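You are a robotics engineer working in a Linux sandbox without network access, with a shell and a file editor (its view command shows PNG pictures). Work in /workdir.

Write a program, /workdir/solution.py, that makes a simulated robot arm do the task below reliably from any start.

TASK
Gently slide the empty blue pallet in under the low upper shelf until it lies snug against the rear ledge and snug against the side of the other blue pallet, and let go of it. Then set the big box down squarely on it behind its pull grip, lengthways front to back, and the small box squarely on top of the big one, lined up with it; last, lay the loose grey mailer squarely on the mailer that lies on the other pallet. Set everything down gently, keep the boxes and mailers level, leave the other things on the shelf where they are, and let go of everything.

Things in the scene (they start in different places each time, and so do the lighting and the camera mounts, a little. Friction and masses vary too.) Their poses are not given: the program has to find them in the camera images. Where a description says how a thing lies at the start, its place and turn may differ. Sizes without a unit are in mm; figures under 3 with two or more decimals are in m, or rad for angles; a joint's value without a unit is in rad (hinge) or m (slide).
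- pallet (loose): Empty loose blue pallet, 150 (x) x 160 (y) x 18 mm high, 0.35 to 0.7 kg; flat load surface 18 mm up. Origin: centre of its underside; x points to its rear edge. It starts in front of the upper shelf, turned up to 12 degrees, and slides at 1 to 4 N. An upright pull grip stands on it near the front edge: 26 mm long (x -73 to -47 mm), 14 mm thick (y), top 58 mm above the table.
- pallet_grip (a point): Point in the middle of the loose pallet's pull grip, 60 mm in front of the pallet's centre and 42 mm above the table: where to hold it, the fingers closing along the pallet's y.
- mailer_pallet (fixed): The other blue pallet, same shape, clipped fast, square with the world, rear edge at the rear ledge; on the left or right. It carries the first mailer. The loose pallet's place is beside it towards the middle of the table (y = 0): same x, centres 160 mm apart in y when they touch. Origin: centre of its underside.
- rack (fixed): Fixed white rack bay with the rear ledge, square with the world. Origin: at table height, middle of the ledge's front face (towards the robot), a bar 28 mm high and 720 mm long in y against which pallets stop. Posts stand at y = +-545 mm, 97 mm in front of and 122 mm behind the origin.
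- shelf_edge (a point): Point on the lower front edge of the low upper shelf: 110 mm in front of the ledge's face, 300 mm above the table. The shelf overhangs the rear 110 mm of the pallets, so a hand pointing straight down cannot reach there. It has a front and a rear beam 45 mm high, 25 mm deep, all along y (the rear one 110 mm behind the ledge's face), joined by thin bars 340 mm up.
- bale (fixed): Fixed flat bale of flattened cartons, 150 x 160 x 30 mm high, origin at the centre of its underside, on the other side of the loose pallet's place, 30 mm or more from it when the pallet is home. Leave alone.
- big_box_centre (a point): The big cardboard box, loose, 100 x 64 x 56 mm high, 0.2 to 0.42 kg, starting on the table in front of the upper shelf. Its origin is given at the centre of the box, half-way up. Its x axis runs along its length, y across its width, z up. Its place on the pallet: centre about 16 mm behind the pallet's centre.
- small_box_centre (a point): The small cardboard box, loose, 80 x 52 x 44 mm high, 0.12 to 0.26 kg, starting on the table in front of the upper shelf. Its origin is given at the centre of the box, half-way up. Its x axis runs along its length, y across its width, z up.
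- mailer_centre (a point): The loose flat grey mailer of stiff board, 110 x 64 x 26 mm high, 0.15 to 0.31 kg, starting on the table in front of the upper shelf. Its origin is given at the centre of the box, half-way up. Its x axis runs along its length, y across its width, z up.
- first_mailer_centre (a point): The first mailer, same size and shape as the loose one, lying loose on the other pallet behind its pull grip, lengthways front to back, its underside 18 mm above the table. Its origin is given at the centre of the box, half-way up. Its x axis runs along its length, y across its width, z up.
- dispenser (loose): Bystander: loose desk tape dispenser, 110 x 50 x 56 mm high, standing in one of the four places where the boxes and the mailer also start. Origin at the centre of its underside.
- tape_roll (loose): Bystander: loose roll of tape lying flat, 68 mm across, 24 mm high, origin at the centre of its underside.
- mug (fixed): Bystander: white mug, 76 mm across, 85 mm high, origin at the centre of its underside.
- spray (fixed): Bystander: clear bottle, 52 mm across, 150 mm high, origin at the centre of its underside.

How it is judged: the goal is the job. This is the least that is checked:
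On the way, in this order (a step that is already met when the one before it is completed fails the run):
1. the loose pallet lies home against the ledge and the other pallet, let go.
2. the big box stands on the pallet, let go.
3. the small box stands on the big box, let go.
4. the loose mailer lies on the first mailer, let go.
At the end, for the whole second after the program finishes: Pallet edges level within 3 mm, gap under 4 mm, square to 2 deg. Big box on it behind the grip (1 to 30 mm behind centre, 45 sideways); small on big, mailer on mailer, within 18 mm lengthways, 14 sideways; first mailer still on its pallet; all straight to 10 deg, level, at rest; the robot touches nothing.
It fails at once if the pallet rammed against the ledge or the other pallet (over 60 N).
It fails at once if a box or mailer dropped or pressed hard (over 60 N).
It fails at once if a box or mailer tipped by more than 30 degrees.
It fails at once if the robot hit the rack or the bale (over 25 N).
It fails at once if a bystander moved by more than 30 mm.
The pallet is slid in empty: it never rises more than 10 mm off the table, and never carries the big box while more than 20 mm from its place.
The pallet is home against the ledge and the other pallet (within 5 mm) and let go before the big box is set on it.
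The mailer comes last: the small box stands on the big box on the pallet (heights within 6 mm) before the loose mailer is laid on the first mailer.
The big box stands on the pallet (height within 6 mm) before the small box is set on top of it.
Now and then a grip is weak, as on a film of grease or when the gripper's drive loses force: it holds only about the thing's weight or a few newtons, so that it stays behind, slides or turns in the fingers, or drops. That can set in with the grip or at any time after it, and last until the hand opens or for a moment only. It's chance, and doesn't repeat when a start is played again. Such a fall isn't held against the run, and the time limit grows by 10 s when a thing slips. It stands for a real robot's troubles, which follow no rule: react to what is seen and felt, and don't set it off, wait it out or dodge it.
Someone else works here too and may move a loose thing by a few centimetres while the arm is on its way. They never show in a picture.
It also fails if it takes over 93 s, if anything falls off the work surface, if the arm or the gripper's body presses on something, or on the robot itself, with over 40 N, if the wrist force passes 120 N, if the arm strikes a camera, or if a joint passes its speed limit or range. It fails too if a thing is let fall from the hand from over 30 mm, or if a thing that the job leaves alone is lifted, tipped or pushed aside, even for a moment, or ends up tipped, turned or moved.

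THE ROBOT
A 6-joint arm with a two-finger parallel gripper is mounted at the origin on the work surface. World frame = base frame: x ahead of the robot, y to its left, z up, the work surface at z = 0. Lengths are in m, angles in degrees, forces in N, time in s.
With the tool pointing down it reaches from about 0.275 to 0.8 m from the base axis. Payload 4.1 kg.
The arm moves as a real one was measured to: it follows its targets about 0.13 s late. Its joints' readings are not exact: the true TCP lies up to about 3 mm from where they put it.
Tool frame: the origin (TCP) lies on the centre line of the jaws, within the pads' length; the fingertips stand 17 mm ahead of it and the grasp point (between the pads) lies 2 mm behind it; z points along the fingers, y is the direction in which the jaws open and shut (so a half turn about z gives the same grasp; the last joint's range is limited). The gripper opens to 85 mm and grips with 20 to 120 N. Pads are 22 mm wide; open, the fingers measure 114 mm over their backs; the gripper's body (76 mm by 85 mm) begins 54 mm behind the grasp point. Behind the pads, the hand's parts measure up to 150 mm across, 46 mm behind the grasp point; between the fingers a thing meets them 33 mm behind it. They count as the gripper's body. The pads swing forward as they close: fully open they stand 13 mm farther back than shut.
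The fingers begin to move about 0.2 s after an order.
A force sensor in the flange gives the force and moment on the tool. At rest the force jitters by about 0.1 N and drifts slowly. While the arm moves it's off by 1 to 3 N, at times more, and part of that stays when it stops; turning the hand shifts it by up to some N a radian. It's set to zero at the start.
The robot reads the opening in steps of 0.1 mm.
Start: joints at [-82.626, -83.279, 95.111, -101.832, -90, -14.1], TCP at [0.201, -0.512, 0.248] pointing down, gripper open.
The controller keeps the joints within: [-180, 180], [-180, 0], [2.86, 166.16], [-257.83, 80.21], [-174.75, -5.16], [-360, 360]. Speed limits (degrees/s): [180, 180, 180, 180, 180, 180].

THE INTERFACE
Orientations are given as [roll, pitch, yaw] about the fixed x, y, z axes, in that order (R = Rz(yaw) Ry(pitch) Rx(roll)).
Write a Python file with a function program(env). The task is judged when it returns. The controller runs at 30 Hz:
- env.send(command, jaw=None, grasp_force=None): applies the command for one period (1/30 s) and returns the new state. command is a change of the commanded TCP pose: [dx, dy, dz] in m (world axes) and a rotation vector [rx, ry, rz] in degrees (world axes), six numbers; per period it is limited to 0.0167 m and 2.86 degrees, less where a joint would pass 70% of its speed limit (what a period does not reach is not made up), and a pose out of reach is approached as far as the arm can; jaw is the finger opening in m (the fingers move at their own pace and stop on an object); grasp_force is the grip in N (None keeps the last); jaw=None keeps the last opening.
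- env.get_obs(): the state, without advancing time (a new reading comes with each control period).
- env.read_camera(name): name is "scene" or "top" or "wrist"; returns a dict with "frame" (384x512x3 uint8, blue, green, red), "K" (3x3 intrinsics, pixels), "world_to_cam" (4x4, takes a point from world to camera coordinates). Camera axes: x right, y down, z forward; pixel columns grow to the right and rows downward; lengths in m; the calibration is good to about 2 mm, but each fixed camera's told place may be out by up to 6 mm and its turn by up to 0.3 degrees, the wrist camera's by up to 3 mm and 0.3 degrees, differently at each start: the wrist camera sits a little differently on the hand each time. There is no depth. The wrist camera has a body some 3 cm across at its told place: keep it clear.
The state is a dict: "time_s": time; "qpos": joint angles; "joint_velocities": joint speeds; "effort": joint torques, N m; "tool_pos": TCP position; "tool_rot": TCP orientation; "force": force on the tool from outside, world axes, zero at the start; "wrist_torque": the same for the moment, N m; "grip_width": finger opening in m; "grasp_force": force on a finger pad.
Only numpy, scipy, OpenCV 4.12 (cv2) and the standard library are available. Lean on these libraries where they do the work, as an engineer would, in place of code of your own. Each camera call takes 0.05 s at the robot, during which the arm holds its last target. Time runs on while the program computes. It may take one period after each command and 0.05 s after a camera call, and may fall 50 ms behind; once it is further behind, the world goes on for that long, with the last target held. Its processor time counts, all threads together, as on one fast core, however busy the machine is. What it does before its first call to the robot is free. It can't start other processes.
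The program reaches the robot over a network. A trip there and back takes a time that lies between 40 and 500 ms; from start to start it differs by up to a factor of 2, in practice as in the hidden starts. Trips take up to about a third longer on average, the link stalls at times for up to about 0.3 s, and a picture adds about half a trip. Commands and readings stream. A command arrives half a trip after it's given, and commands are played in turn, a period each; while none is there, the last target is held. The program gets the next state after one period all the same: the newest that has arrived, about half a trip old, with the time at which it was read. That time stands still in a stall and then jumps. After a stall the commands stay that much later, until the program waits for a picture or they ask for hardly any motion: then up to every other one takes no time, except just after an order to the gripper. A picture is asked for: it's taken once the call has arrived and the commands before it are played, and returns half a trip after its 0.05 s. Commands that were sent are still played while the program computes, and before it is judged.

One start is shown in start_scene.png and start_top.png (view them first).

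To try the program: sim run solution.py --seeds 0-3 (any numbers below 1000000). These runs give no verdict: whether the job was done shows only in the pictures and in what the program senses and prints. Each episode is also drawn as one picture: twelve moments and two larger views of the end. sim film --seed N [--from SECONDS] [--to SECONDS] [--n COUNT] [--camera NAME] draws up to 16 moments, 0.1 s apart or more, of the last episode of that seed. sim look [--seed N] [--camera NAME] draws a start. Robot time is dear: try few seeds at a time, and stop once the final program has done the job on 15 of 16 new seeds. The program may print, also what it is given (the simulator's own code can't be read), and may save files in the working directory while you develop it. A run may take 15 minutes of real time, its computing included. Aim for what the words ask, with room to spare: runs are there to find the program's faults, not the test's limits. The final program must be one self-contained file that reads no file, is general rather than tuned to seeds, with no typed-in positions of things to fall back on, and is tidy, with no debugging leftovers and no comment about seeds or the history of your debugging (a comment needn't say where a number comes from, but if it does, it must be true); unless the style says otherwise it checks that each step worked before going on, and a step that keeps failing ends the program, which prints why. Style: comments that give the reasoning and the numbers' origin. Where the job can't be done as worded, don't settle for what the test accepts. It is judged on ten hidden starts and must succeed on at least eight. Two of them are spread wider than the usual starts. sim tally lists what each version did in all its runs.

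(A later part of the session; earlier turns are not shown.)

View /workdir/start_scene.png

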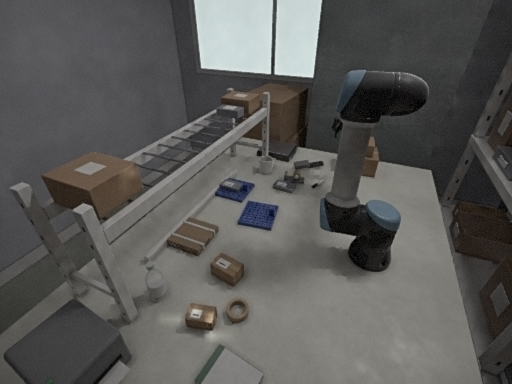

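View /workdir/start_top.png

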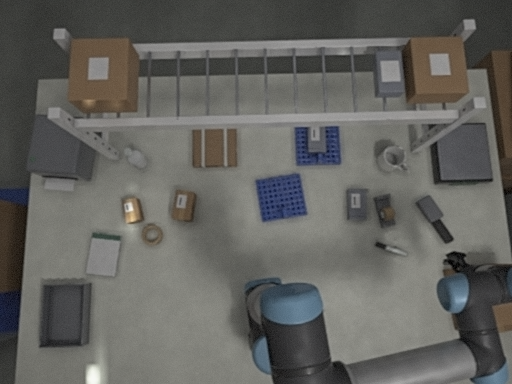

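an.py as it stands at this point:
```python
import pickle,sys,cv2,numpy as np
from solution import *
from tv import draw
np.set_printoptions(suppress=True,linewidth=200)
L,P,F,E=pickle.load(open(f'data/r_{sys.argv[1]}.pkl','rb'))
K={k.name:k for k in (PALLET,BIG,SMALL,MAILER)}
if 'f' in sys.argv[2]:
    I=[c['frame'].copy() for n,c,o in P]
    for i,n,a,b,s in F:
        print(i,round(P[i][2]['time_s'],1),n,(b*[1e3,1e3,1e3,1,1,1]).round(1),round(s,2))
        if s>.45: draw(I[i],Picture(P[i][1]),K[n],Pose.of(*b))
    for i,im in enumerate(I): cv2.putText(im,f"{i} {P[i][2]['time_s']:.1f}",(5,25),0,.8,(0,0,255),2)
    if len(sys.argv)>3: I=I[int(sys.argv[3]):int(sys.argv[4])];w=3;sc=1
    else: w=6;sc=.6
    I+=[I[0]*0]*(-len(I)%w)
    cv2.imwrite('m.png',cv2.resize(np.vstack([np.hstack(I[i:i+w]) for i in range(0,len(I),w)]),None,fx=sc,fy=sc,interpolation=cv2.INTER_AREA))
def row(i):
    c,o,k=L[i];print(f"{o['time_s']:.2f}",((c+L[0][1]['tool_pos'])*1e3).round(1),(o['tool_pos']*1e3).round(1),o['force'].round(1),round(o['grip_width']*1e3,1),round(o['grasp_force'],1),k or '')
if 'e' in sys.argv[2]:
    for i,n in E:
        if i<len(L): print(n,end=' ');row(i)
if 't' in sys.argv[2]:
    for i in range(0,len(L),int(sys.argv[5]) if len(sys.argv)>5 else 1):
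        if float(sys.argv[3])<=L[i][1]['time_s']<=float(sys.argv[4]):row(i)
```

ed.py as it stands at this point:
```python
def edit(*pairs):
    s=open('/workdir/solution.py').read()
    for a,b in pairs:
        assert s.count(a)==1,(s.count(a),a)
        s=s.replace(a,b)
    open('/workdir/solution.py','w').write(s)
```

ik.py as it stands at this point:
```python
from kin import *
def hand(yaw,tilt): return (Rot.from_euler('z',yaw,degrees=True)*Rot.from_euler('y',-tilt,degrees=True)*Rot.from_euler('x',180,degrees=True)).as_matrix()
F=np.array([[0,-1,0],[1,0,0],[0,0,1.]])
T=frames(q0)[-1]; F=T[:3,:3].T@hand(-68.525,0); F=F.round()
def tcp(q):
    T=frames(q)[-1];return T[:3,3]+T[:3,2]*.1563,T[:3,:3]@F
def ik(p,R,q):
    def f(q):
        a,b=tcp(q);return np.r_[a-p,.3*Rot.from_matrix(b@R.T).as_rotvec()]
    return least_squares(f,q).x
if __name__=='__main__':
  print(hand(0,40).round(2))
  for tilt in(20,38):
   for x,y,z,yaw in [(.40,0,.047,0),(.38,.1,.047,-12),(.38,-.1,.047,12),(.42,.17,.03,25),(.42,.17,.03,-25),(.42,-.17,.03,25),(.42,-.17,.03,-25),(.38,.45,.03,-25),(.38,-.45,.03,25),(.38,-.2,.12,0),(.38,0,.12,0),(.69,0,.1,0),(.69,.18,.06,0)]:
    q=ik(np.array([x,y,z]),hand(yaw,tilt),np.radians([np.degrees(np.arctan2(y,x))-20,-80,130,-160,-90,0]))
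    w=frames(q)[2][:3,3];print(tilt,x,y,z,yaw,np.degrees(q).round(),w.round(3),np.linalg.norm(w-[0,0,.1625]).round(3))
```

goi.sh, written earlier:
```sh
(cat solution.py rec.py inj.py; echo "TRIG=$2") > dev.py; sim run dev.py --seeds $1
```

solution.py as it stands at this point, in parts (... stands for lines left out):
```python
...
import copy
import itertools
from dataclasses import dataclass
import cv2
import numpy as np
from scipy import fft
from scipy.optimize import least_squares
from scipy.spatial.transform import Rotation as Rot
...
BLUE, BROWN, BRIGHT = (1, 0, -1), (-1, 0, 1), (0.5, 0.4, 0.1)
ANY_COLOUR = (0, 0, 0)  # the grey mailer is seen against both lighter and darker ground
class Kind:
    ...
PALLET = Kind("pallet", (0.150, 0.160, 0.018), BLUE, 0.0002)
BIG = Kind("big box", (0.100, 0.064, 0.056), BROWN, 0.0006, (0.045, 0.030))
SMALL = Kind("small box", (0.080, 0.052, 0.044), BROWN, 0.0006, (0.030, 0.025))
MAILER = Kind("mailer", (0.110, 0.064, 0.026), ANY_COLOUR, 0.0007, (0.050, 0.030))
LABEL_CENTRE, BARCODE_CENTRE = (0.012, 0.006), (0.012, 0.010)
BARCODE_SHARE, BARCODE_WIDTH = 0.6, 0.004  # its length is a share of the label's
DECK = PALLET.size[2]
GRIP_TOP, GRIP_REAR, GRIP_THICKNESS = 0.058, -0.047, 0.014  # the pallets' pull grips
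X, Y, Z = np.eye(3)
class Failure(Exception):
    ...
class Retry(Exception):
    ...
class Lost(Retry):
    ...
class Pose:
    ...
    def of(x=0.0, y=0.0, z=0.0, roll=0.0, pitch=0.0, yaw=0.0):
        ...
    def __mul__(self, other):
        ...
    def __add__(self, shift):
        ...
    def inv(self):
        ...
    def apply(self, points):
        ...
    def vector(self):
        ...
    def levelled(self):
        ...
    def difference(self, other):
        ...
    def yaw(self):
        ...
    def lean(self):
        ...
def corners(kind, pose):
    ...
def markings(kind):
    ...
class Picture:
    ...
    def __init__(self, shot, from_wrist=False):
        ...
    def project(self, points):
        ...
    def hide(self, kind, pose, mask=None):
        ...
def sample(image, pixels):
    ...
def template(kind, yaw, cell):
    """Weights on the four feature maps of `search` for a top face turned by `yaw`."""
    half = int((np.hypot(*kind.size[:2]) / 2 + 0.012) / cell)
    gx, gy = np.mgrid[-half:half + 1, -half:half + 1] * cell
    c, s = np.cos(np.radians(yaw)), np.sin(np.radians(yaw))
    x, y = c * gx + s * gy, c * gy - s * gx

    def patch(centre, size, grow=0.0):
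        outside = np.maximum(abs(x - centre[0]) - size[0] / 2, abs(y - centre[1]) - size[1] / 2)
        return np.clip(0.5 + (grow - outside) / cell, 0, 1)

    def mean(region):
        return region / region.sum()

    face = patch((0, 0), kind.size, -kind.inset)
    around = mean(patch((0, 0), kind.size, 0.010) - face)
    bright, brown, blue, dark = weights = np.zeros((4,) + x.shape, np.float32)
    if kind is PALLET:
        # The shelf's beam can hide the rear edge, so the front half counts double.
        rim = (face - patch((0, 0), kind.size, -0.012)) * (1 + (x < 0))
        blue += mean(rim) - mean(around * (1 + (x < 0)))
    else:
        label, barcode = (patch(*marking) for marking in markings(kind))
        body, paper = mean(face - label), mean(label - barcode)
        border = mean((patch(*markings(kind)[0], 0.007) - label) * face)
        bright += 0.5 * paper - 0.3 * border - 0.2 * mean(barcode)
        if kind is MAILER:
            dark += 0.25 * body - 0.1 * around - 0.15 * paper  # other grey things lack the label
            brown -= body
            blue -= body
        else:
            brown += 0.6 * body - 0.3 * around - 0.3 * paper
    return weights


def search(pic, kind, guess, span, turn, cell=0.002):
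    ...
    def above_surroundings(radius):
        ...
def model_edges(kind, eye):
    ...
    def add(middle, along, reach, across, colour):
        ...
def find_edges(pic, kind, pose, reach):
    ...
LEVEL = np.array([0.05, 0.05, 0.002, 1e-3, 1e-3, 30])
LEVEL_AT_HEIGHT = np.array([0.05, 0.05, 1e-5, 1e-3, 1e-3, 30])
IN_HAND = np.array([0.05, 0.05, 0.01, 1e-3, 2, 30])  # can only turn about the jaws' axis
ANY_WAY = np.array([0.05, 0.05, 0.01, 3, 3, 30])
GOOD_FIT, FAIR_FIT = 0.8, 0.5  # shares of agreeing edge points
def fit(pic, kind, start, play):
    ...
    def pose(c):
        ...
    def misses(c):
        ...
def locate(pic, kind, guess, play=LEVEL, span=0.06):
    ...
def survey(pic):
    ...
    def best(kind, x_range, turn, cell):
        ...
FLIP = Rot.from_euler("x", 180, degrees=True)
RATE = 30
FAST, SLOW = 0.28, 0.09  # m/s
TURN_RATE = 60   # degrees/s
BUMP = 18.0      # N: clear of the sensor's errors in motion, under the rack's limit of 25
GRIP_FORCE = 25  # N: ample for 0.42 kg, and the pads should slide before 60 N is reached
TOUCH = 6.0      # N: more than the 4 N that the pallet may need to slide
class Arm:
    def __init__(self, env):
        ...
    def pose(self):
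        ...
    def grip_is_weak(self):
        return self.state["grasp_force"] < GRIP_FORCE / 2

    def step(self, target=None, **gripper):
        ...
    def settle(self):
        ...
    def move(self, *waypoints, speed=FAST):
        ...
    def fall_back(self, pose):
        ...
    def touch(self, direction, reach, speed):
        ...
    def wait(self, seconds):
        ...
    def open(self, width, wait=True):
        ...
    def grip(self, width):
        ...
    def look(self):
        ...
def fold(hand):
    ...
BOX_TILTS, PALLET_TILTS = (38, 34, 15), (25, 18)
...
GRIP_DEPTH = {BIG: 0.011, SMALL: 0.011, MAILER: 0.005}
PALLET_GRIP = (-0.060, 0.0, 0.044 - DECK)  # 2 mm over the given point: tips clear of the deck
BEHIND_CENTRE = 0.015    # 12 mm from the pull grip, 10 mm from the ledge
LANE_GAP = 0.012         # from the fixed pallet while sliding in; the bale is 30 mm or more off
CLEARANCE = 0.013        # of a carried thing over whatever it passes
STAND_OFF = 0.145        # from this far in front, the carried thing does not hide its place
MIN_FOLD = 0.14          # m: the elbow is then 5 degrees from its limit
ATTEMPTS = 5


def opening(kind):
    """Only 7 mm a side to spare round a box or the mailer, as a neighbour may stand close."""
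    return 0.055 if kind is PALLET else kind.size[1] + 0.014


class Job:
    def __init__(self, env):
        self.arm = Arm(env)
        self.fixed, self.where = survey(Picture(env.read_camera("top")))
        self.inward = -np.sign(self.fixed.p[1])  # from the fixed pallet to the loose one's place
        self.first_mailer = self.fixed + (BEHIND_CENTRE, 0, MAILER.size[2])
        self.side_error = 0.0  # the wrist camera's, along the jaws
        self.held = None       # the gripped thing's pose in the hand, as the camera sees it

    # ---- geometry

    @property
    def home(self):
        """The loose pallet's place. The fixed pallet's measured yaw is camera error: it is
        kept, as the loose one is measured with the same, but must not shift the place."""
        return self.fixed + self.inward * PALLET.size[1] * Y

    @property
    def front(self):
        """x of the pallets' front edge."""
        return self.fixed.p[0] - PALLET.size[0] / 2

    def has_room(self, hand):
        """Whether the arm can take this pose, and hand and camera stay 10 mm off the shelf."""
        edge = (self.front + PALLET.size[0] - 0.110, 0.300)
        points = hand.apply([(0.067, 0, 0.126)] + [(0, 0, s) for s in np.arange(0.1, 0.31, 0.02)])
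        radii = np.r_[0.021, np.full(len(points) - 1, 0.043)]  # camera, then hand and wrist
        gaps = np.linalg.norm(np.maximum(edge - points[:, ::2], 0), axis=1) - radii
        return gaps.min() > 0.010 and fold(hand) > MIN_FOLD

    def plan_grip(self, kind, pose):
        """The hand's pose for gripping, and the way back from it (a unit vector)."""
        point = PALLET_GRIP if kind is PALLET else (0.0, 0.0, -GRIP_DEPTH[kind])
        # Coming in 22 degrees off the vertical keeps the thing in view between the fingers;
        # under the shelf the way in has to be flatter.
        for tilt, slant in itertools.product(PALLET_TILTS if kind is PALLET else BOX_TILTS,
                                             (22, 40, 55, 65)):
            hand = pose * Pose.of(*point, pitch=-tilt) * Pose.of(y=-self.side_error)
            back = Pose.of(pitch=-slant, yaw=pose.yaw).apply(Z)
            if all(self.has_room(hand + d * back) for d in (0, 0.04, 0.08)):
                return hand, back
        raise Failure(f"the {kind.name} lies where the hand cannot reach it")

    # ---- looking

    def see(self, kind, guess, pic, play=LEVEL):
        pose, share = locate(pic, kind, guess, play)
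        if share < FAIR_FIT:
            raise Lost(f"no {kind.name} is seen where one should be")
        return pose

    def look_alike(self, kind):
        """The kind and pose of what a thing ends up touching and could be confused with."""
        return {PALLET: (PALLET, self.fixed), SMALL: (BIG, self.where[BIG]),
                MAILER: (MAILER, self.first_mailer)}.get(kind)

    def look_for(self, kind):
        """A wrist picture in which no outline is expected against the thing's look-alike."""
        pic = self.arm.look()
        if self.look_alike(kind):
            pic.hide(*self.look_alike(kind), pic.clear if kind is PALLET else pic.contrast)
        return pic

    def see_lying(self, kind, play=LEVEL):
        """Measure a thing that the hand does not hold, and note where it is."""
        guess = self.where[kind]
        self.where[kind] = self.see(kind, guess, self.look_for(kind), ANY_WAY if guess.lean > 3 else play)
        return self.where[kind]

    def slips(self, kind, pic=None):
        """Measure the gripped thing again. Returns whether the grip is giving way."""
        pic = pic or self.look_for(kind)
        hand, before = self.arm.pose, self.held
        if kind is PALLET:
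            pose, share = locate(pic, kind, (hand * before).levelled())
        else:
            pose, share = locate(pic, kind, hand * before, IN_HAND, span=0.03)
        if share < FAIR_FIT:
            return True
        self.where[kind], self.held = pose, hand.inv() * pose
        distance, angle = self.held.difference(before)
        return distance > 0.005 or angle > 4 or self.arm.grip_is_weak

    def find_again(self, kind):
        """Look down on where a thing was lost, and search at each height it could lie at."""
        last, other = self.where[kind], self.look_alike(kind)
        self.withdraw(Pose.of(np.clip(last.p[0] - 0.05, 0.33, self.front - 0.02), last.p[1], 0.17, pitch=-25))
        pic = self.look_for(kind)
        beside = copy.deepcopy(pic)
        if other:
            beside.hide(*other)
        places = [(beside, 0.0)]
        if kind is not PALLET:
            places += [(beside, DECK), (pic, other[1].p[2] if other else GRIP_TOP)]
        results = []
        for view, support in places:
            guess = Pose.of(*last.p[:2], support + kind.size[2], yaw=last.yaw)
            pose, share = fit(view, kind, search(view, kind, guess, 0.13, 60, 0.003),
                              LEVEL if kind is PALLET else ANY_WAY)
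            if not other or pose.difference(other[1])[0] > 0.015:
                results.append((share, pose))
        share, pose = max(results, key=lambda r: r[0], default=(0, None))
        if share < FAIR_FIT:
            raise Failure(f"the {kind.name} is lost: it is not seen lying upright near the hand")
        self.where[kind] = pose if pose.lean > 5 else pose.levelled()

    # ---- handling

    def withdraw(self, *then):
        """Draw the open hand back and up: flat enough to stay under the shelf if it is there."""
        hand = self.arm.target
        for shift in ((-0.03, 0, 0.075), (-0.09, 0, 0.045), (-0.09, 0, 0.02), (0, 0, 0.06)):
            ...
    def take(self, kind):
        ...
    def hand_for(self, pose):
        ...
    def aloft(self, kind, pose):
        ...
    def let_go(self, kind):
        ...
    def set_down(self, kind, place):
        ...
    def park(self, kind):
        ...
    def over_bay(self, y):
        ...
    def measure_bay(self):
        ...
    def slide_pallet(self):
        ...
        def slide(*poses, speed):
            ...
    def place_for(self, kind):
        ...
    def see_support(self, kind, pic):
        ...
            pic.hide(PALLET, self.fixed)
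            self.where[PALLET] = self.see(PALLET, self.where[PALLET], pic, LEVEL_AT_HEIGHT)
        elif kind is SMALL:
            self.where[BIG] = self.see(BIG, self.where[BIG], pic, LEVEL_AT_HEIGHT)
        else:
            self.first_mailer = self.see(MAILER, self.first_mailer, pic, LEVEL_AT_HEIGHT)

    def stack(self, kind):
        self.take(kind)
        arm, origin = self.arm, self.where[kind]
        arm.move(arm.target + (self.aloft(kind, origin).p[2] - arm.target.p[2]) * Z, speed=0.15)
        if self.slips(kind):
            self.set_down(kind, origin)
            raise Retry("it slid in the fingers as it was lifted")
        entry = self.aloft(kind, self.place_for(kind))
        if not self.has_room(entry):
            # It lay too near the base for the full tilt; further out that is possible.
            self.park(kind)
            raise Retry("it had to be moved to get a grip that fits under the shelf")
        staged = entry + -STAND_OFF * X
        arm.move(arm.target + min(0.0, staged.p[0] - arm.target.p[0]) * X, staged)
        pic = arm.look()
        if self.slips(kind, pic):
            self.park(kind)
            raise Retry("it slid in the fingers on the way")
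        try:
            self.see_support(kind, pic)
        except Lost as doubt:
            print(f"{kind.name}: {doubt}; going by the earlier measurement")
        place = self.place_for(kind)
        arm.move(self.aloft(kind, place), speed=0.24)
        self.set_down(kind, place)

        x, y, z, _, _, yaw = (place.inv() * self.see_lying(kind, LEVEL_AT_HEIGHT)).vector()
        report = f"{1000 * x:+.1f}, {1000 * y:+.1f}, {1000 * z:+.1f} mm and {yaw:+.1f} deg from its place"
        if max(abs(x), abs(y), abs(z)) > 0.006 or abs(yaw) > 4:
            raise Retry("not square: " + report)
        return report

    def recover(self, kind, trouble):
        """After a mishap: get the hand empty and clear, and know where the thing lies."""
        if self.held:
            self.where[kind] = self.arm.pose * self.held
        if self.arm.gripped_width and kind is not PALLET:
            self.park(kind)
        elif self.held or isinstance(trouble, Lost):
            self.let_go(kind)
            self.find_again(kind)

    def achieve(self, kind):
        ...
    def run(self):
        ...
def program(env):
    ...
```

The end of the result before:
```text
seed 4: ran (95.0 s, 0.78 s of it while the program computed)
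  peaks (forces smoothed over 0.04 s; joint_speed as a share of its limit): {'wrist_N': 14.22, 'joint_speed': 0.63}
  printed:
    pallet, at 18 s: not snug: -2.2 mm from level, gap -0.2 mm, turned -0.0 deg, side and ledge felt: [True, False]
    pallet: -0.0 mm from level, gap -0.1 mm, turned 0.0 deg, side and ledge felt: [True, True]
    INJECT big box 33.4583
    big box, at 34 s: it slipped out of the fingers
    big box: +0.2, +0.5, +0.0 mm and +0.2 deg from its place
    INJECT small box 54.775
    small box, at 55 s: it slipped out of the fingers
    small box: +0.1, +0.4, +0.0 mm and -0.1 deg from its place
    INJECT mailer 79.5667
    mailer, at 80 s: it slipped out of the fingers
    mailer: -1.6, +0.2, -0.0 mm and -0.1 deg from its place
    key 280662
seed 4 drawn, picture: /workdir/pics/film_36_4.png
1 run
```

```bash
cd /workdir; python3 - <<'E'
import pickle,glob,numpy as np
for f in glob.glob('data/r_*'):
    L,P,F,E=pickle.load(open(f,'rb'))
    a=next(i for i,n in E if n=='grip');b=next(i for i,n in E if n=='open' and i>a+60)
    print(f,[round(L[i][1]['grasp_force']) for i in range(a+20,b,12)])
E
python3 an.py 280662 t 13 18 5;python3 an.py 280662 f | tail -32
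```

View /workdir/m.png

```text
data/r_204916.pkl [26, 25, 25, 25, 25, 25, 25, 25, 25, 25, 27, 27, 27, 27, 27]
data/r_39342.pkl [25, 25, 25, 25, 25, 25, 25, 25, 25, 26, 26, 26, 26, 25, 26, 26, 26, 26]
data/r_246459.pkl [28, 28, 28, 28, 28, 28, 28, 28, 28, 28, 28, 28, 28, 28, 28, 28, 28, 28, 29]
data/r_396420.pkl [25, 25, 25, 25, 25, 25, 26, 26, 26, 26, 25, 25, 25, 25, 25, 26, 26, 26, 26, 27]
data/r_280662.pkl [25, 25, 23, 23, 22, 22, 22, 23, 23, 22, 23, 22, 22, 23, 23, 23, 23, 23, 23, 23, 23, 23]
data/r_38771.pkl [28, 28, 28, 28, 28, 28, 28, 28, 28, 28, 28, 28, 28, 28, 29, 29, 29, 29, 30]
data/r_373686.pkl [28, 28, 28, 28, 29, 28, 29, 29, 29, 29, 29, 29, 29, 29, 29, 29, 29, 29, 29]
data/r_154033.pkl [25, 24, 24, 24, 24, 24, 25, 25, 25, 25, 25, 25, 25, 25, 25, 26, 26, 26, 27, 27, 27, 28]
data/r_24085.pkl [25, 26, 25, 25, 25, 25, 25, 25, 25, 25, 25, 25, 25, 25, 26, 26, 26, 26]
data/r_289106.pkl [26, 26, 26, 26, 26, 26, 26, 26, 26, 26, 26, 26, 26, 26, 26, 27, 27]
data/r_103921.pkl [26, 26, 26, 26, 26, 26, 27, 27, 27, 27, 27, 27, 27, 27, 27, 26]
data/r_326755.pkl [25, 18, 18, 18, 18, 18, 18, 18, 19, 18, 18, 18, 18, 18, 18, 18, 18, 18, 19, 18, 18, 18]
13.05 [606.1 -29.6  41.6] [606.1 -28.   41.6] [1.8 4.6 2. ] 13.8 22.5 
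13.22 [606.1 -28.3  41.6] [606.2 -28.2  41.6] [ 2.1 11.   2.4] 13.8 22.6 
13.39 [606.2 -28.3  41.6] [606.1 -28.   41.5] [ 4.2  5.6 -0.6] 13.8 22.2 
13.55 [606.5 -28.3  41.6] [606.1 -27.9  41.5] [2.  3.3 0.5] 13.8 22.5 
13.72 [606.9 -28.3  41.6] [606.4 -27.9  41.5] [0.9 3.6 1.2] 13.8 22.7 
13.88 [607.2 -28.3  41.6] [606.7 -27.9  41.5] [1.1 3.6 1.2] 13.8 22.8 
14.05 [607.5 -28.3  41.6] [607.  -27.9  41.5] [1.4 3.3 1. ] 13.8 23.0 
14.22 [607.9 -28.3  41.6] [607.4 -27.9  41.5] [1.6 3.4 0.8] 13.8 22.6 
14.38 [608.2 -28.3  41.6] [607.7 -27.9  41.4] [1.  3.7 1.1] 13.8 22.5 
14.55 [608.5 -28.3  41.6] [608.  -27.9  41.4] [1.3 3.8 0.9] 13.8 22.5 
14.72 [608.9 -28.3  41.6] [608.4 -27.9  41.4] [1.4 3.5 0.7] 13.8 22.5 
14.88 [609.2 -28.3  41.6] [608.7 -27.9  41.4] [1.1 3.2 0.6] 13.8 22.5 
15.06 [609.5 -28.3  41.6] [609.  -27.9  41.4] [0.9 2.7 0.8] 13.8 22.5 
15.22 [609.9 -28.3  41.6] [609.4 -27.9  41.4] [1.  2.8 0.6] 13.8 22.5 
15.39 [610.2 -28.3  41.6] [609.7 -27.9  41.4] [1.3 2.6 1.1] 13.8 22.5 
15.56 [610.5 -28.3  41.6] [610.  -27.9  41.4] [1.1 2.5 0.7] 13.8 22.5 
15.72 [610.9 -28.3  41.6] [610.4 -27.9  41.4] [0.9 2.6 1.3] 13.8 22.5 
15.89 [611.2 -28.3  41.6] [610.7 -27.9  41.5] [0.9 2.5 1.1] 13.8 22.5 
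15.98 [611.5 -28.3  41.6] [610.9 -27.9  41.4] [0.7 2.9 0.9] 13.8 22.5 
16.22 [611.8 -28.3  41.6] [611.3 -27.9  41.4] [0.2 3.  0.4] 13.8 22.5 
16.38 [612.1 -28.3  41.6] [611.7 -27.9  41.4] [0.1 2.4 0.5] 13.8 22.5 
16.56 [612.5 -28.3  41.6] [612.1 -27.9  41.4] [0.2 2.8 0.8] 13.8 22.5 
16.73 [612.8 -28.3  41.6] [612.4 -27.9  41.4] [0.7 2.8 0.4] 13.8 22.5 
16.88 [612.9 -28.3  41.6] [612.7 -27.9  41.4] [0.1 3.  0.8] 13.8 22.5 
17.04 [612.9 -28.3  41.6] [612.8 -28.1  41.5] [ 2.3 -0.3  0.5] 18.5 0.0 
17.22 [612.9 -28.3  41.6] [612.9 -28.3  41.6] [ 2.1 -0.5  0.5] 44.4 0.0 
17.39 [612.1 -28.3  43.8] [612.9 -28.3  41.6] [ 2.2 -0.3  0.4] 55.1 0.0 
17.56 [601.9 -28.9  71.9] [611.1 -28.3  45.6] [ 3.4  0.4 -0.9] 55.1 0.0 
17.73 [594.8 -49.9  99. ] [601.9 -30.2  72.5] [ 4.6  1.3 -0.3] 55.1 0.0 
17.89 [597.4 -92.6 107.2] [596.3 -52.4  97.5] [2.3 2.8 0.3] 55.1 0.0 
29 55.4 small box [538.4 -29.1 128.8  -0.   -0.    0.9] 0.0
29 55.4 small box [524.4 -15.1 128.8   0.    0.    0.9] 0.0
30 57.4 small box [512.1 -41.2  43.5   0.2   1.5  -0.5] 1.0
30 57.4 small box [512.1 -41.2  43.5   0.2   1.5  -0.5] 1.0
30 57.4 small box [644.6 -32.1 113.5   0.4  -0.4   0.8] 0.48
31 59.7 small box [512.8 -40.8  41.4   0.   -0.   -0.7] 0.89
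32 60.7 small box [512.1 -40.8  42.7  -0.    0.   -0.7] 0.93
33 62.3 small box [512.7 -40.5  42.1  -0.    0.3  -0.7] 0.76
33 62.3 small box [512.7 -40.5  42.1  -0.    0.3  -0.7] 0.76
34 63.6 small box [512.5 -40.4 128.6   0.   -0.2  -0.6] 0.81
35 64.4 small box [538.2 -29.1 128.7   0.    0.2   0.9] 0.77
35 64.4 small box [538.2 -29.1 128.7  -0.    0.3   0.9] 0.77
35 64.4 big box [683.4 -28.7  71.8  -0.    0.    0.9] 0.93
36 66.3 small box [683.4 -28.5 125.4   0.    0.7   0.5] 0.92
37 69.5 small box [683.5 -28.4 115.8  -0.    0.    0.8] 0.84
38 72.0 mailer [497.5 385.2  25.7   0.    0.  -22.7] 0.92
39 73.0 mailer [498.5 384.9  23.8   0.    0.  -22.6] 0.93
40 74.6 mailer [498.8 385.2  24.7   0.    0.8 -22.4] 0.95
41 76.0 mailer [498.6 385.2  96.7  -0.    0.5 -22.4] 0.95
42 78.8 mailer [ 541.8 -189.9   96.9    0.     0.3    2.6] 0.82
42 78.8 mailer [ 686.4 -189.7   43.7    0.     0.     2.5] 0.96
43 82.2 mailer [ 563.1 -300.2   36.5   -9.4   -1.8   37.6] 0.14
43 82.2 mailer [ 563.7 -298.5   41.6   -9.    -3.2   37.2] 0.14
43 82.2 mailer [ 687.2 -189.4   69.2   -0.2    0.9    2.5] 1.0
44 83.5 mailer [ 688.5 -189.5   67.7    0.     0.     2.3] 1.0
45 84.3 mailer [ 688.5 -189.6   68.     0.     0.     2.3] 1.0
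46 85.9 mailer [ 688.7 -189.2   68.6   -0.     0.3    2.4] 0.99
47 86.8 mailer [ 688.5 -189.1   96.7    0.     0.5    2.6] 0.95
48 88.1 mailer [ 541.3 -189.7   97.     0.     0.5    2.6] 0.8
48 88.1 mailer [ 686.5 -189.7   43.7    0.     0.     2.4] 0.93
49 90.3 mailer [ 686.3 -189.6   79.4    0.    -0.3    2.3] 0.97
50 93.6 mailer [ 684.9 -189.5   69.7    0.     0.     2.4] 0.92
```

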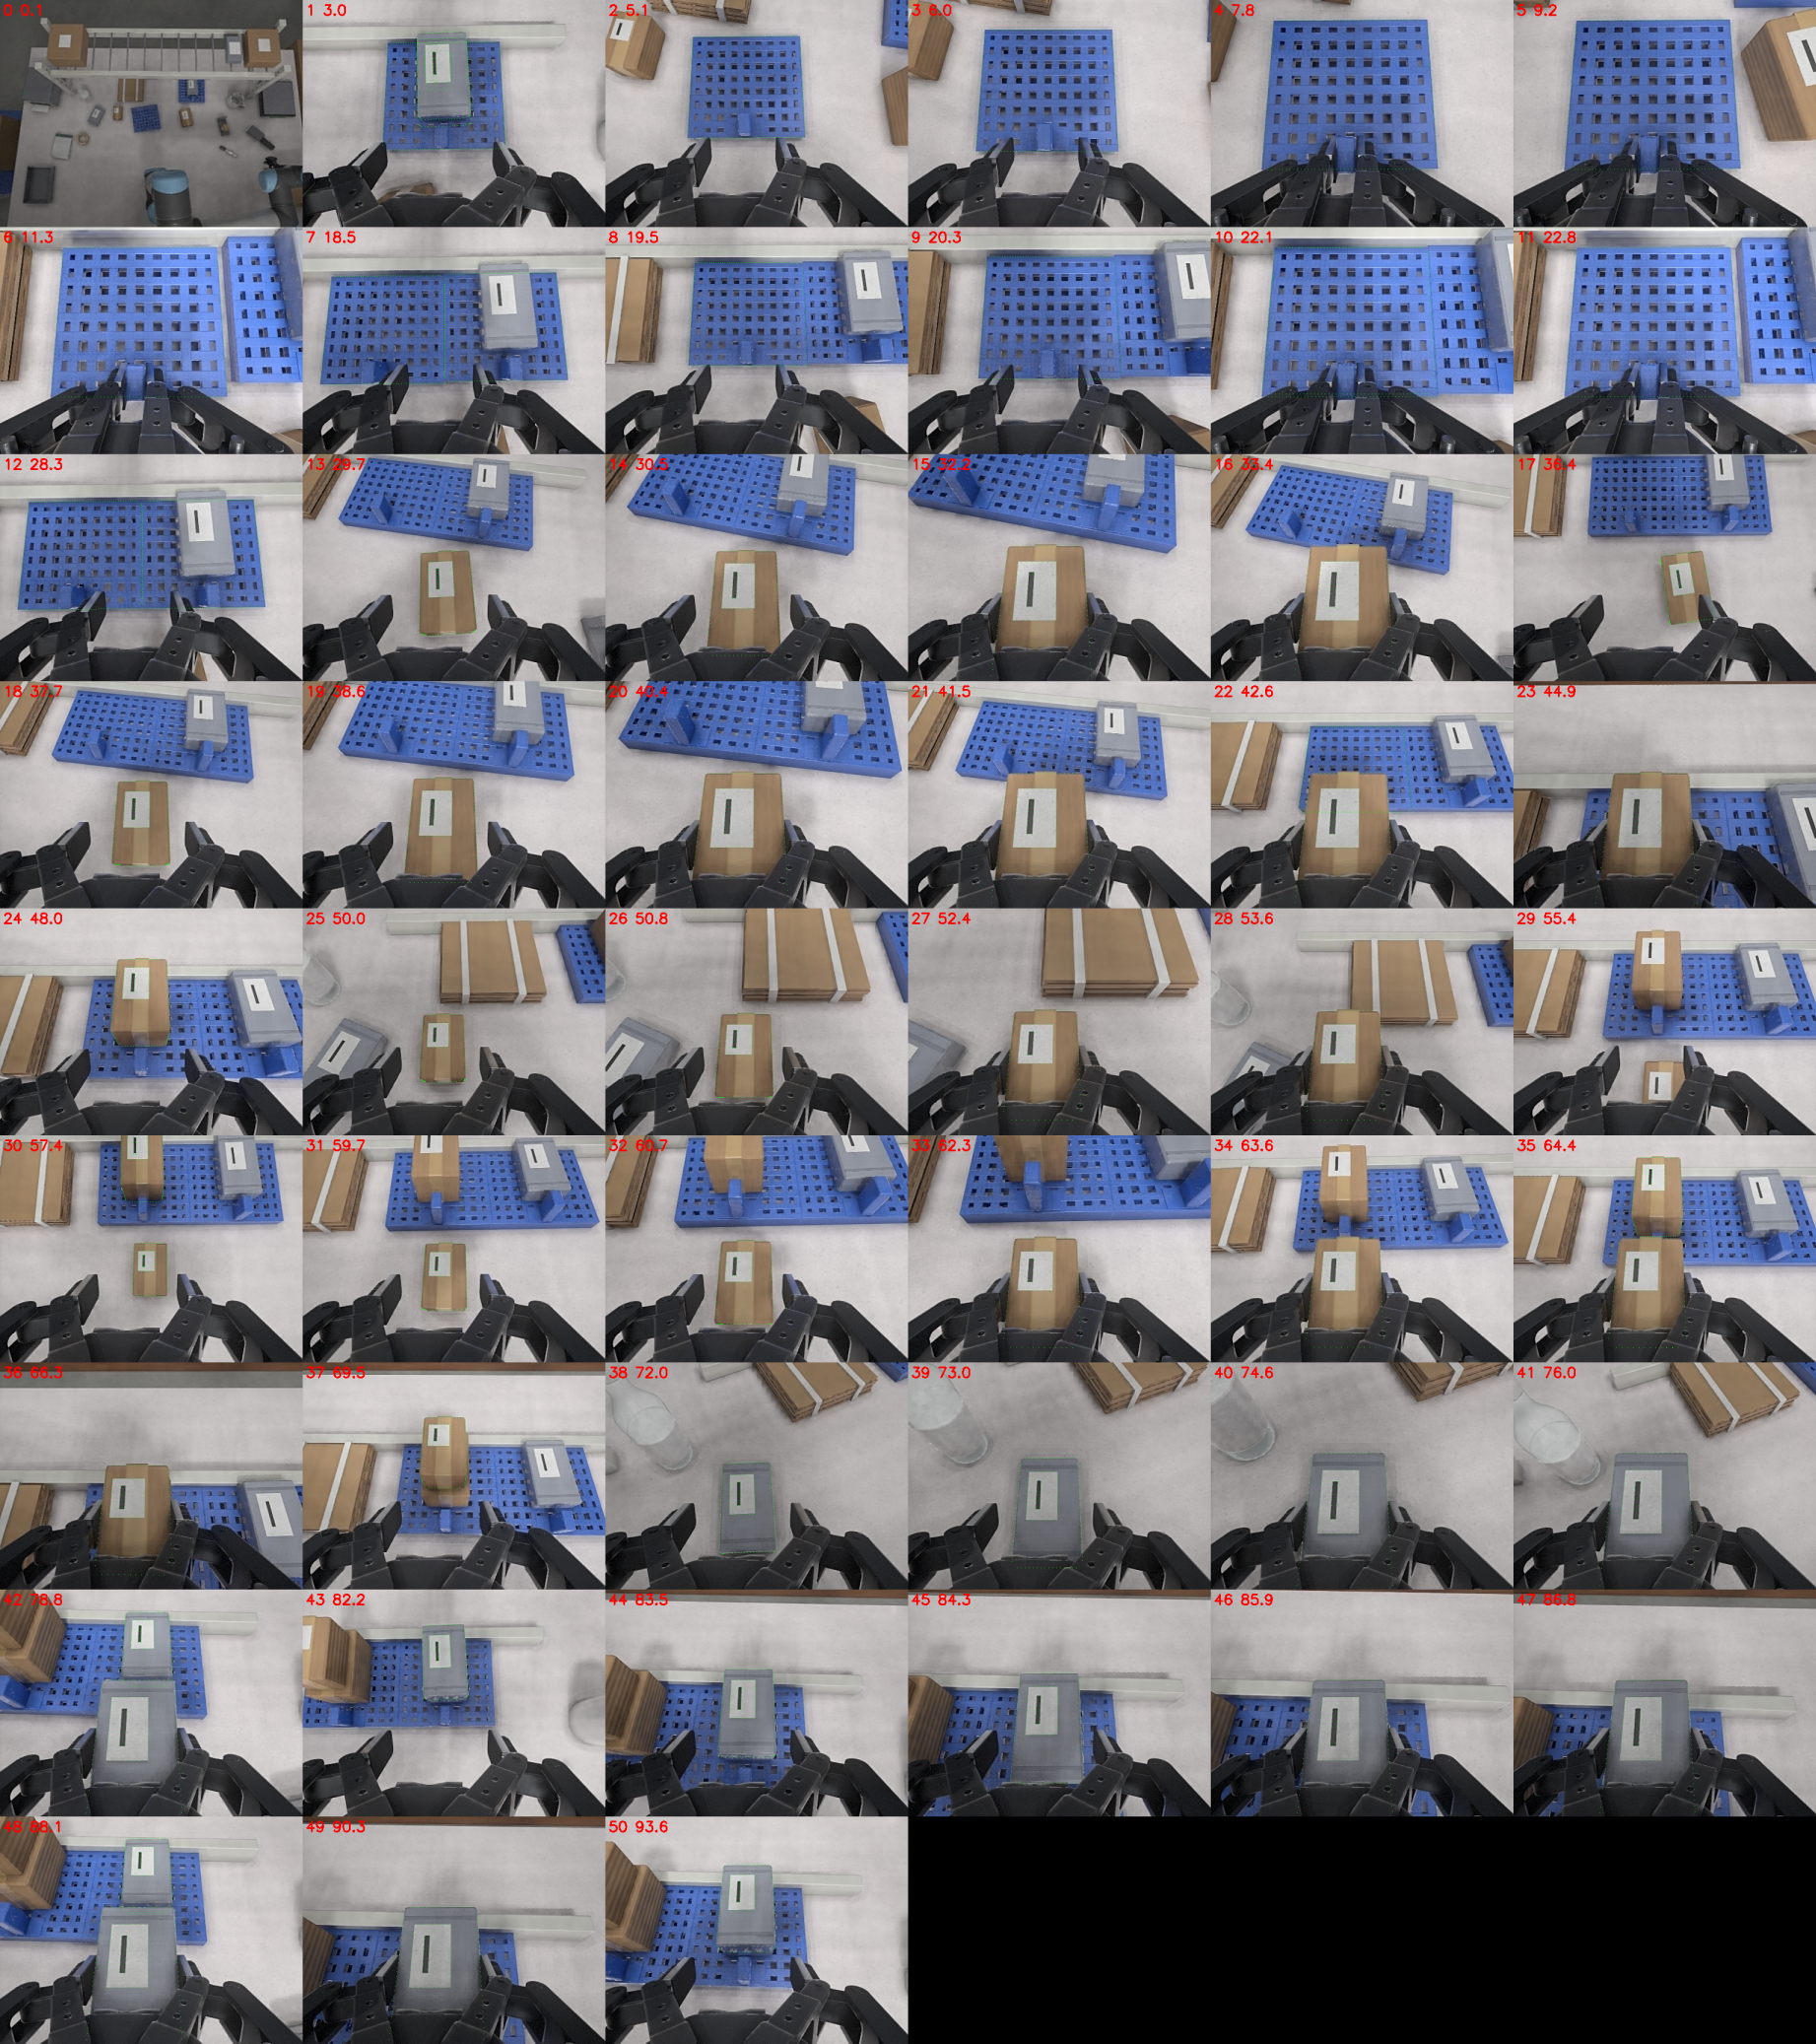

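```bash
cd /workdir; python3 - <<'E'
from ed import edit
s=open('solution.py').read()
def between(a,b): return s[s.index(a):s.index(b)]
edit(
('< GRIP_FORCE / 2','< 0.8 * GRIP_FORCE  # a sound grip read 24 N or more'),
("return gaps.min() > 0.010 and fold(hand) > MIN_FOLD","return gaps.min() > 0.010 and fold(hand) > MIN_FOLD and hand.lean < MAX_TILT"),
("ATTEMPTS = 5","MAX_TILT = 52            # beyond it the wrist's housings near the table\nATTEMPTS = 5"),
(between("        results = []\n        for view","        if share < FAIR_FIT:\n            raise Failure"),
'''        found = [(view, search(view, kind, Pose.of(*last.p[:2], support + kind.size[2], yaw=last.yaw),
                               0.13, 60, 0.003)) for view, support in places]
        # It most likely lies level; if not, it leans on an edge or on a pull grip.
        leans = [(0, 0), (0, 18), (0, -18), (18, 0), (-18, 0), (0, 36), (0, -36)]
        pose, share = None, 0.0
        for (roll, pitch), (view, start) in itertools.product(leans[:1] if kind is PALLET else leans, found):
            result = fit(view, kind, start * Pose.of(roll=roll, pitch=pitch),
                         LEVEL if kind is PALLET else ANY_WAY)
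            if result[1] > share and not (other and result[0].difference(other[1])[0] < 0.015):
                pose, share = result
            if share > GOOD_FIT:
                break
'''),
('''    def stack(self, kind):
        self.take(kind)''','''    def carry(self, kind):
        self.take(kind)'''),
(between("\n        x, y, z, _, _, yaw = (place.inv()","    def recover("),'''
    def stack(self, kind):
        def offset():
            return (self.place_for(kind).inv() * self.where[kind]).vector()

        def square():  # about a third of what the task allows
            return abs(offset()[:3]).max() < 0.006 and abs(offset()[3:]).max() < 4

        if not square():  # it can be already, having slipped out just over its place
            self.carry(kind)
            self.see_lying(kind, LEVEL_AT_HEIGHT)
        x, y, _, _, _, yaw = offset()
        report = f"{1000 * x:+.1f} mm along, {1000 * y:+.1f} mm across, turned {yaw:+.1f} deg"
        if not square():
            raise Retry("not square: " + report)
        return report

'''),
)
E
sh goi.sh 6 "{'big box':(-.12,.01),'small box':None,'mailer':None}";sh goi.sh 8 "{'big box':None,'small box':(-.035,.01),'mailer':(-.04,.01)}"; sh goi.sh 10 "{'big box':(-.055,.01),'small box':None,'mailer':None}"
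```

```text
seed 6: ran (29.35 s, 0.78 s of it while the program computed)
  peaks (forces smoothed over 0.04 s; joint_speed as a share of its limit): {'wrist_N': 18.57, 'joint_speed': 0.48}
  printed:
    pallet: -0.1 mm from level, gap -0.0 mm, turned -0.0 deg, side and ledge felt: [True, True]
    INJECT big box 24.7833
    big box, at 25 s: it slipped out of the fingers
    Stopped: the big box is lost: it is not seen lying upright near the hand
    key 39342
seed 6 drawn, picture: /workdir/pics/film_37_6.png
1 run
seed 8: ran (68.98 s, 0.68 s of it while the program computed)
  peaks (forces smoothed over 0.04 s; joint_speed as a share of its limit): {'wrist_N': 23.18, 'joint_speed': 0.53}; upsets: ['pallet was moved 16 mm at 2.5 s']
  printed:
    pallet: -1.4 mm from level, gap 0.3 mm, turned 0.2 deg, side and ledge felt: [True, True]
    big box: +0.8 mm along, -0.1 mm across, turned +0.3 deg
    INJECT small box 36.8583
    small box: -2.0 mm along, -0.2 mm across, turned -0.5 deg
    INJECT mailer 52.5833
    mailer, at 53 s: it slipped out of the fingers
    mailer: -2.2 mm along, -0.4 mm across, turned -0.1 deg
    key 103921
seed 8 drawn, picture: /workdir/pics/film_38_8.png
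1 run
seed 10: ran (31.34 s, 0.27 s of it while the program computed)
  peaks (forces smoothed over 0.04 s; joint_speed as a share of its limit): {'wrist_N': 18.32, 'joint_speed': 0.47}
  printed:
    pallet: -0.0 mm from level, gap -0.1 mm, turned 0.0 deg, side and ledge felt: [True, True]
    INJECT big box 26.6583
    big box, at 27 s: it slipped out of the fingers
    Stopped: the big box lies where the hand cannot reach it
    key 38771
seed 10 drawn, picture: /workdir/pics/film_39_10.png
1 run
```

```bash
cd /workdir; python3 an.py 39342 f | tail -8; python3 an.py 38771 f | tail -5;python3 an.py 103921 f | tail -22; python3 -c "
import pickle,cv2,numpy as np
I=[pickle.load(open(f'data/r_{k}.pkl','rb'))[1][i][1]['frame'] for k,i in ((39342,-1),(38771,-1),(103921,-8))]
cv2.imwrite('m.png',np.hstack(I))"
```

View /workdir/m.png

```text
13 27.6 big box [ 554.3 -128.9   89.7  -16.5    0.7   38. ] 0.12
13 27.6 big box [631.7  71.1 120.5  -5.7  -2.6  -0.4] 0.42
13 27.6 big box [ 552.6 -115.8  118.4   15.9   47.    13.2] 0.36
13 27.6 big box [ 551.1 -124.6   93.9    9.6   30.4   21.1] 0.18
13 27.6 big box [641.3  63.7 123.6   7.   35.   13.5] 0.2
13 27.6 big box [ 548.4 -134.7   57.8   -9.3  -30.6   32.2] 0.14
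13 27.6 big box [ 551.3 -134.9   75.9  -19.9  -31.4   47.1] 0.12
13 27.6 big box [624.   73.6 113.2  -3.2 -30.4 -10.2] 0.3
10 22.8 big box [567.7 349.1  54.4   0.    1.5  10.7] 0.94
11 24.0 big box [567.6 349.  126.7  -0.    1.5  10.7] 0.94
12 26.1 big box [535.1 -21.1 127.    0.   -0.1   0.6] 0.94
12 26.1 pallet [665.8 -21.3  15.9  -0.    0.    0.8] 1.0
13 29.9 big box [682.5 -21.   89.4  -0.1  25.    0.6] 0.98
19 36.2 big box [673.5 -27.5  73.9  -0.    0.    0.9] 0.86
20 39.2 small box [673.6 -27.5 128.2  -0.   -0.    0.9] 0.0
20 39.2 small box [670.6 -27.3 117.7   0.    1.3   0.9] 0.88
21 42.4 small box [671.5 -27.7 117.9  -0.    0.    0.3] 0.86
22 45.1 mailer [408.3 410.5  26.7   0.   -0.   -9. ] 0.66
22 45.1 mailer [398.6 412.   26.5   0.    0.   -9. ] 0.97
23 46.0 mailer [398.8 412.   26.1   0.    0.   -8.9] 0.98
24 47.8 mailer [399.  412.2  26.5   0.    1.   -8.9] 1.0
25 49.0 mailer [398.9 412.1  97.1  -0.    1.2  -8.8] 1.0
26 52.0 mailer [ 528.2 -192.9   97.2    0.     0.7   -2.1] 0.92
26 52.0 mailer [ 671.1 -193.    46.5    0.     0.    -1.8] 0.96
27 55.5 mailer [ 549.6 -247.1   57.     3.4   24.1   -3.6] 0.19
27 55.5 mailer [ 555.3 -241.9  108.2  -12.6   41.8   -8.9] 0.21
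27 55.5 mailer [ 666.2 -192.5   78.1    0.3    7.8    0.3] 1.0
28 56.8 mailer [ 666.3 -192.3   78.     0.3    7.8    0.4] 0.99
29 57.6 mailer [ 666.6 -192.3   78.     0.2    8.3    0.5] 0.98
30 59.2 mailer [ 667.1 -192.1   77.6    0.2    8.1    0.4] 0.99
31 60.0 mailer [ 667.1 -192.2   97.7    0.2   10.4    1. ] 0.97
32 61.7 mailer [ 527.1 -192.8   96.7    0.    -0.8   -2.4] 0.88
32 61.7 mailer [ 671.  -193.    46.5    0.     0.    -1.8] 0.95
33 63.9 mailer [ 672.4 -192.9   81.7    0.    -0.8   -1.8] 0.88
34 67.6 mailer [ 670.1 -193.4   72.5    0.     0.    -1.8] 0.89
```

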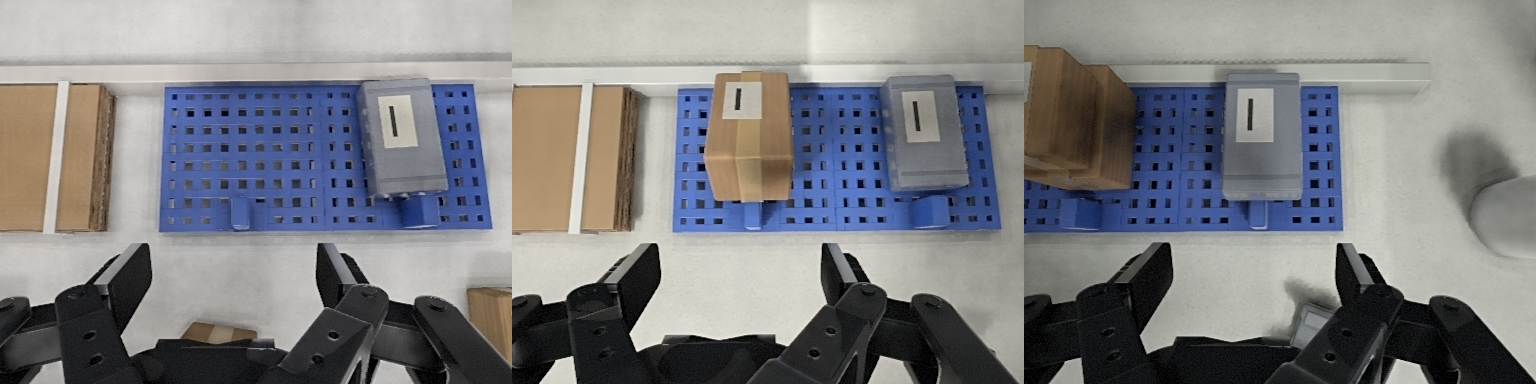

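View /workdir/pics/film_37_6.png

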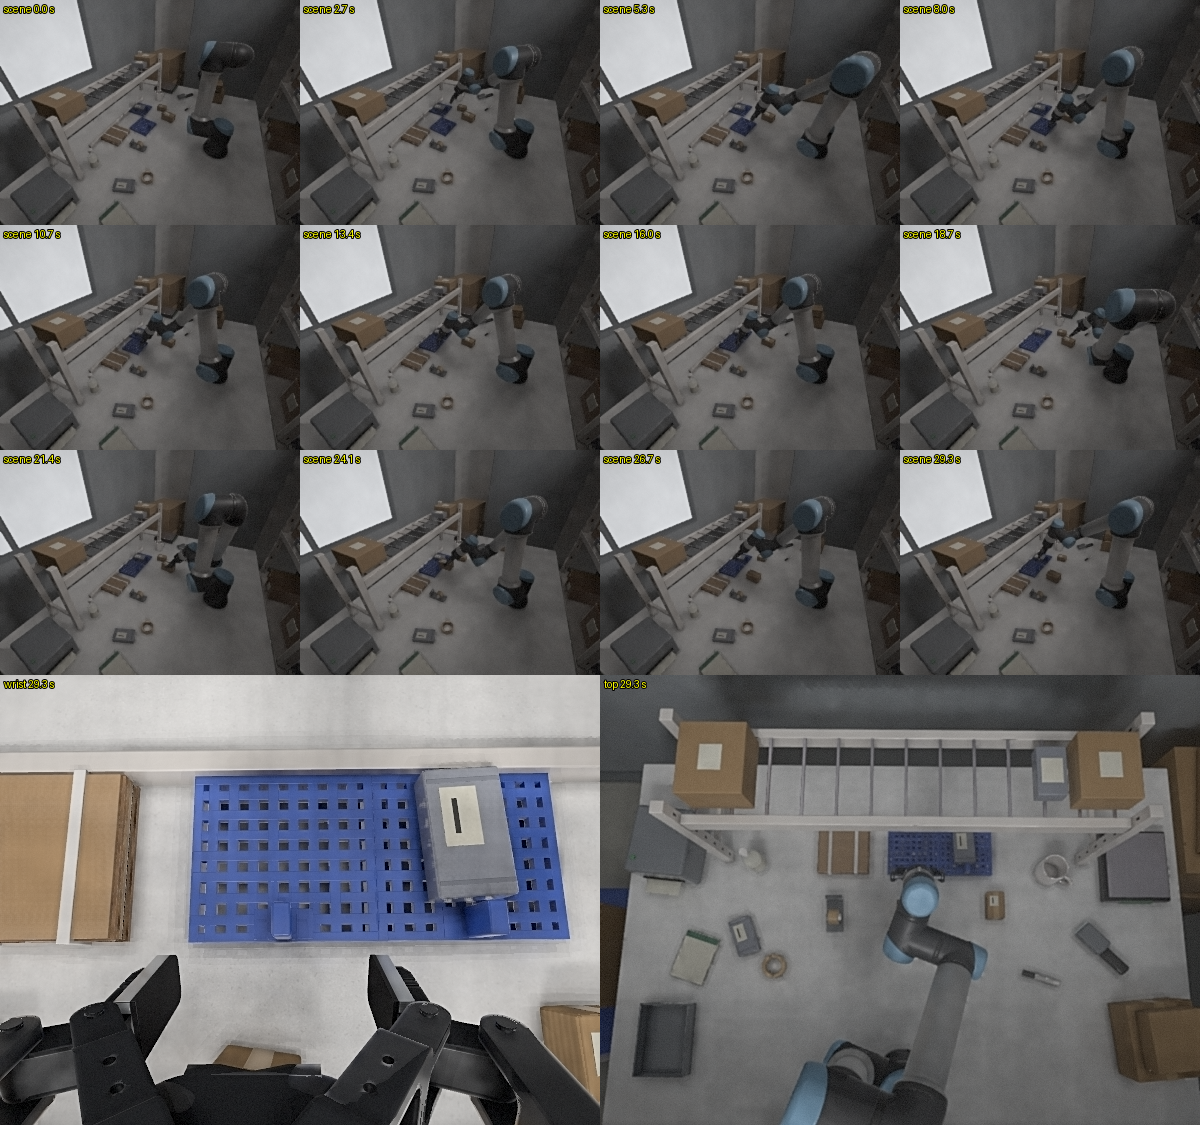

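```bash
cd /workdir; cat > tri.py <<'E'
import pickle,cv2,numpy as np
from ik import *
P=lambda c:c['K']@c['world_to_cam'][:3]
top=pickle.load(open('data/r_154033.pkl','rb'))[1][0][1]
K=np.array([[304.3,0,255.9],[0,304.3,194.6],[0,0,1]]);T=np.array([[-.9305,-.3526,-.0998,.2128],[-.3664,.8957,.252,-.5789],[.0005,.271,-.9626,.3742],[0,0,0,1]])
for a,b in (((437.7,274.7),(267,94)),((460.8,285.8),(296,67))):
    X=cv2.triangulatePoints(P(top),K@np.linalg.inv(T)[:3],np.array(a,float),np.array(b,float));print((X[:3]/X[3]).ravel().round(3))
for x,y,yaw in ((.36,-.5,30),(.38,-.46,25),(.34,-.46,10)):
    q=ik(np.array([x,y,.021]),hand(yaw,38),np.radians([-70,-65,110,-130,-60,-100]));print(np.degrees(q).round(),[f[:3,3].round(2) for f in frames(q)[2:5]])
E
python3 tri.py
python3 - <<'E'
from ed import edit
s=open('solution.py').read()
def between(a,b): return s[s.index(a):s.index(b)]
edit(
(between("    def find_again(","    # ---- handling"),'''    def search_around(self, kind, last):
        """Search a fresh picture near `last`, at each height and lean a fallen thing could
        have. Returns the best pose and its share of agreeing edges."""
        other = self.look_alike(kind)
        pic = self.look_for(kind)
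        beside = copy.deepcopy(pic)
        if other:
            beside.hide(*other)
        supports, leans, play = [(beside, 0.0)], [(0, 0)], LEVEL
        if kind is not PALLET:
            supports += [(beside, DECK), (pic, other[1].p[2] if other else GRIP_TOP)]
            leans += [(0, 18), (0, -18), (18, 0), (-18, 0), (0, 36), (0, -36)]
            play = ANY_WAY
        found = [(view, search(view, kind, Pose.of(*last.p[:2], z + kind.size[2], yaw=last.yaw),
                               0.13, 60, 0.003)) for view, z in supports]
        best = None, 0.0
        for (roll, pitch), (view, start) in itertools.product(leans, found):
            pose, share = fit(view, kind, start * Pose.of(roll=roll, pitch=pitch), play)
            if share > best[1] and not (other and pose.difference(other[1])[0] < 0.015):
                best = pose, share
            if best[1] > GOOD_FIT:
                break
        return best

    def find_again(self, kind):
        """Look down on where a thing was lost, then on the table nearer the robot."""
        for back in (0.0, 0.12):
            last = self.where[kind] + -back * X
            view = Pose.of(np.clip(last.p[0] - 0.05, 0.33, self.front - 0.02), last.p[1], 0.17,
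                           pitch=-25)
            (self.arm.move if back else self.withdraw)(view)
            pose, share = self.search_around(kind, last)
            if share > FAIR_FIT:
                self.where[kind] = pose if pose.lean > 5 else pose.levelled()
                return
        raise Failure(f"the {kind.name} is not seen lying upright near where it was lost")

'''),
(between("        point = PALLET_GRIP if","            back = Pose.of(pitch"),'''        if kind is PALLET:
            grips = [Pose.of(*PALLET_GRIP, pitch=-tilt) for tilt in PALLET_TILTS]
        else:
            grips = [Pose.of(z=-GRIP_DEPTH[kind], pitch=-tilt) for tilt in BOX_TILTS]
            # One that lies nose down under the shelf needs more tilt, for which the finger
            # links only have room near its front end.
            grips.append(Pose.of(0.028 - kind.size[0] / 2, z=-GRIP_DEPTH[kind], pitch=-49))
        # Coming in 22 degrees off the vertical keeps the thing in view between the fingers;
        # under the shelf the way in has to be flatter.
        for grip, slant in itertools.product(grips, (22, 40, 55, 65)):
            hand = pose * grip * Pose.of(y=-self.side_error)
'''),
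("arm.move(arm.target + (self.aloft(kind, origin).p[2] - arm.target.p[2]) * Z, speed=0.15)","arm.move(self.aloft(kind, origin), speed=0.15)"),
)
E
cat >> inj.py <<'E'
_pg=Job.plan_grip; _low=[0]
def _pg2(s,kind,pose):
    global BOX_TILTS
    BOX_TILTS=(15,) if TRIG.get('low')==kind.name and not _low[0] else (38,34,15)
    return _pg(s,kind,pose)
Job.plan_grip=_pg2
_park=Job.park
def _park2(s,k): _low[0]=1; _park(s,k)
Job.park=_park2
E
sh goi.sh 10 "{'big box':(-.055,.01),'small box':None,'mailer':None,'low':'mailer'}"
```

```text
[ 0.218 -0.602 -0.039]
[ 0.192 -0.63   0.057]
[ -81.  -58.  102. -118.  -55. -116.] [array([ 0.08, -0.5 ,  0.25]), array([ 0.21, -0.48,  0.25]), array([ 0.22, -0.58,  0.22])]
[ -79.  -61.  110. -128.  -53. -108.] [array([ 0.09, -0.46,  0.24]), array([ 0.22, -0.43,  0.24]), array([ 0.24, -0.53,  0.22])]
[ -84.  -65.  120. -142.  -52.  -95.] [array([ 0.04, -0.4 ,  0.23]), array([ 0.17, -0.39,  0.23]), array([ 0.18, -0.49,  0.22])]
seed 10: ran (91.84 s, 0.49 s of it while the program computed)
  peaks (forces smoothed over 0.04 s; joint_speed as a share of its limit): {'wrist_N': 18.17, 'joint_speed': 0.52}
  printed:
    pallet: -0.0 mm from level, gap -0.1 mm, turned 0.0 deg, side and ledge felt: [True, True]
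    INJECT big box 26.725
    big box, at 27 s: it slipped out of the fingers
    big box, at 39 s: it slid in the fingers as it was lifted
    big box: -0.6 mm along, -0.1 mm across, turned +0.0 deg
    small box: -0.7 mm along, +0.3 mm across, turned -0.2 deg
    mailer, at 78 s: it had to be moved to get a grip that fits under the shelf
    mailer: -2.3 mm along, +0.2 mm across, turned +0.0 deg
    key 38771
seed 10 drawn, picture: /workdir/pics/film_40_10.png
1 run
```

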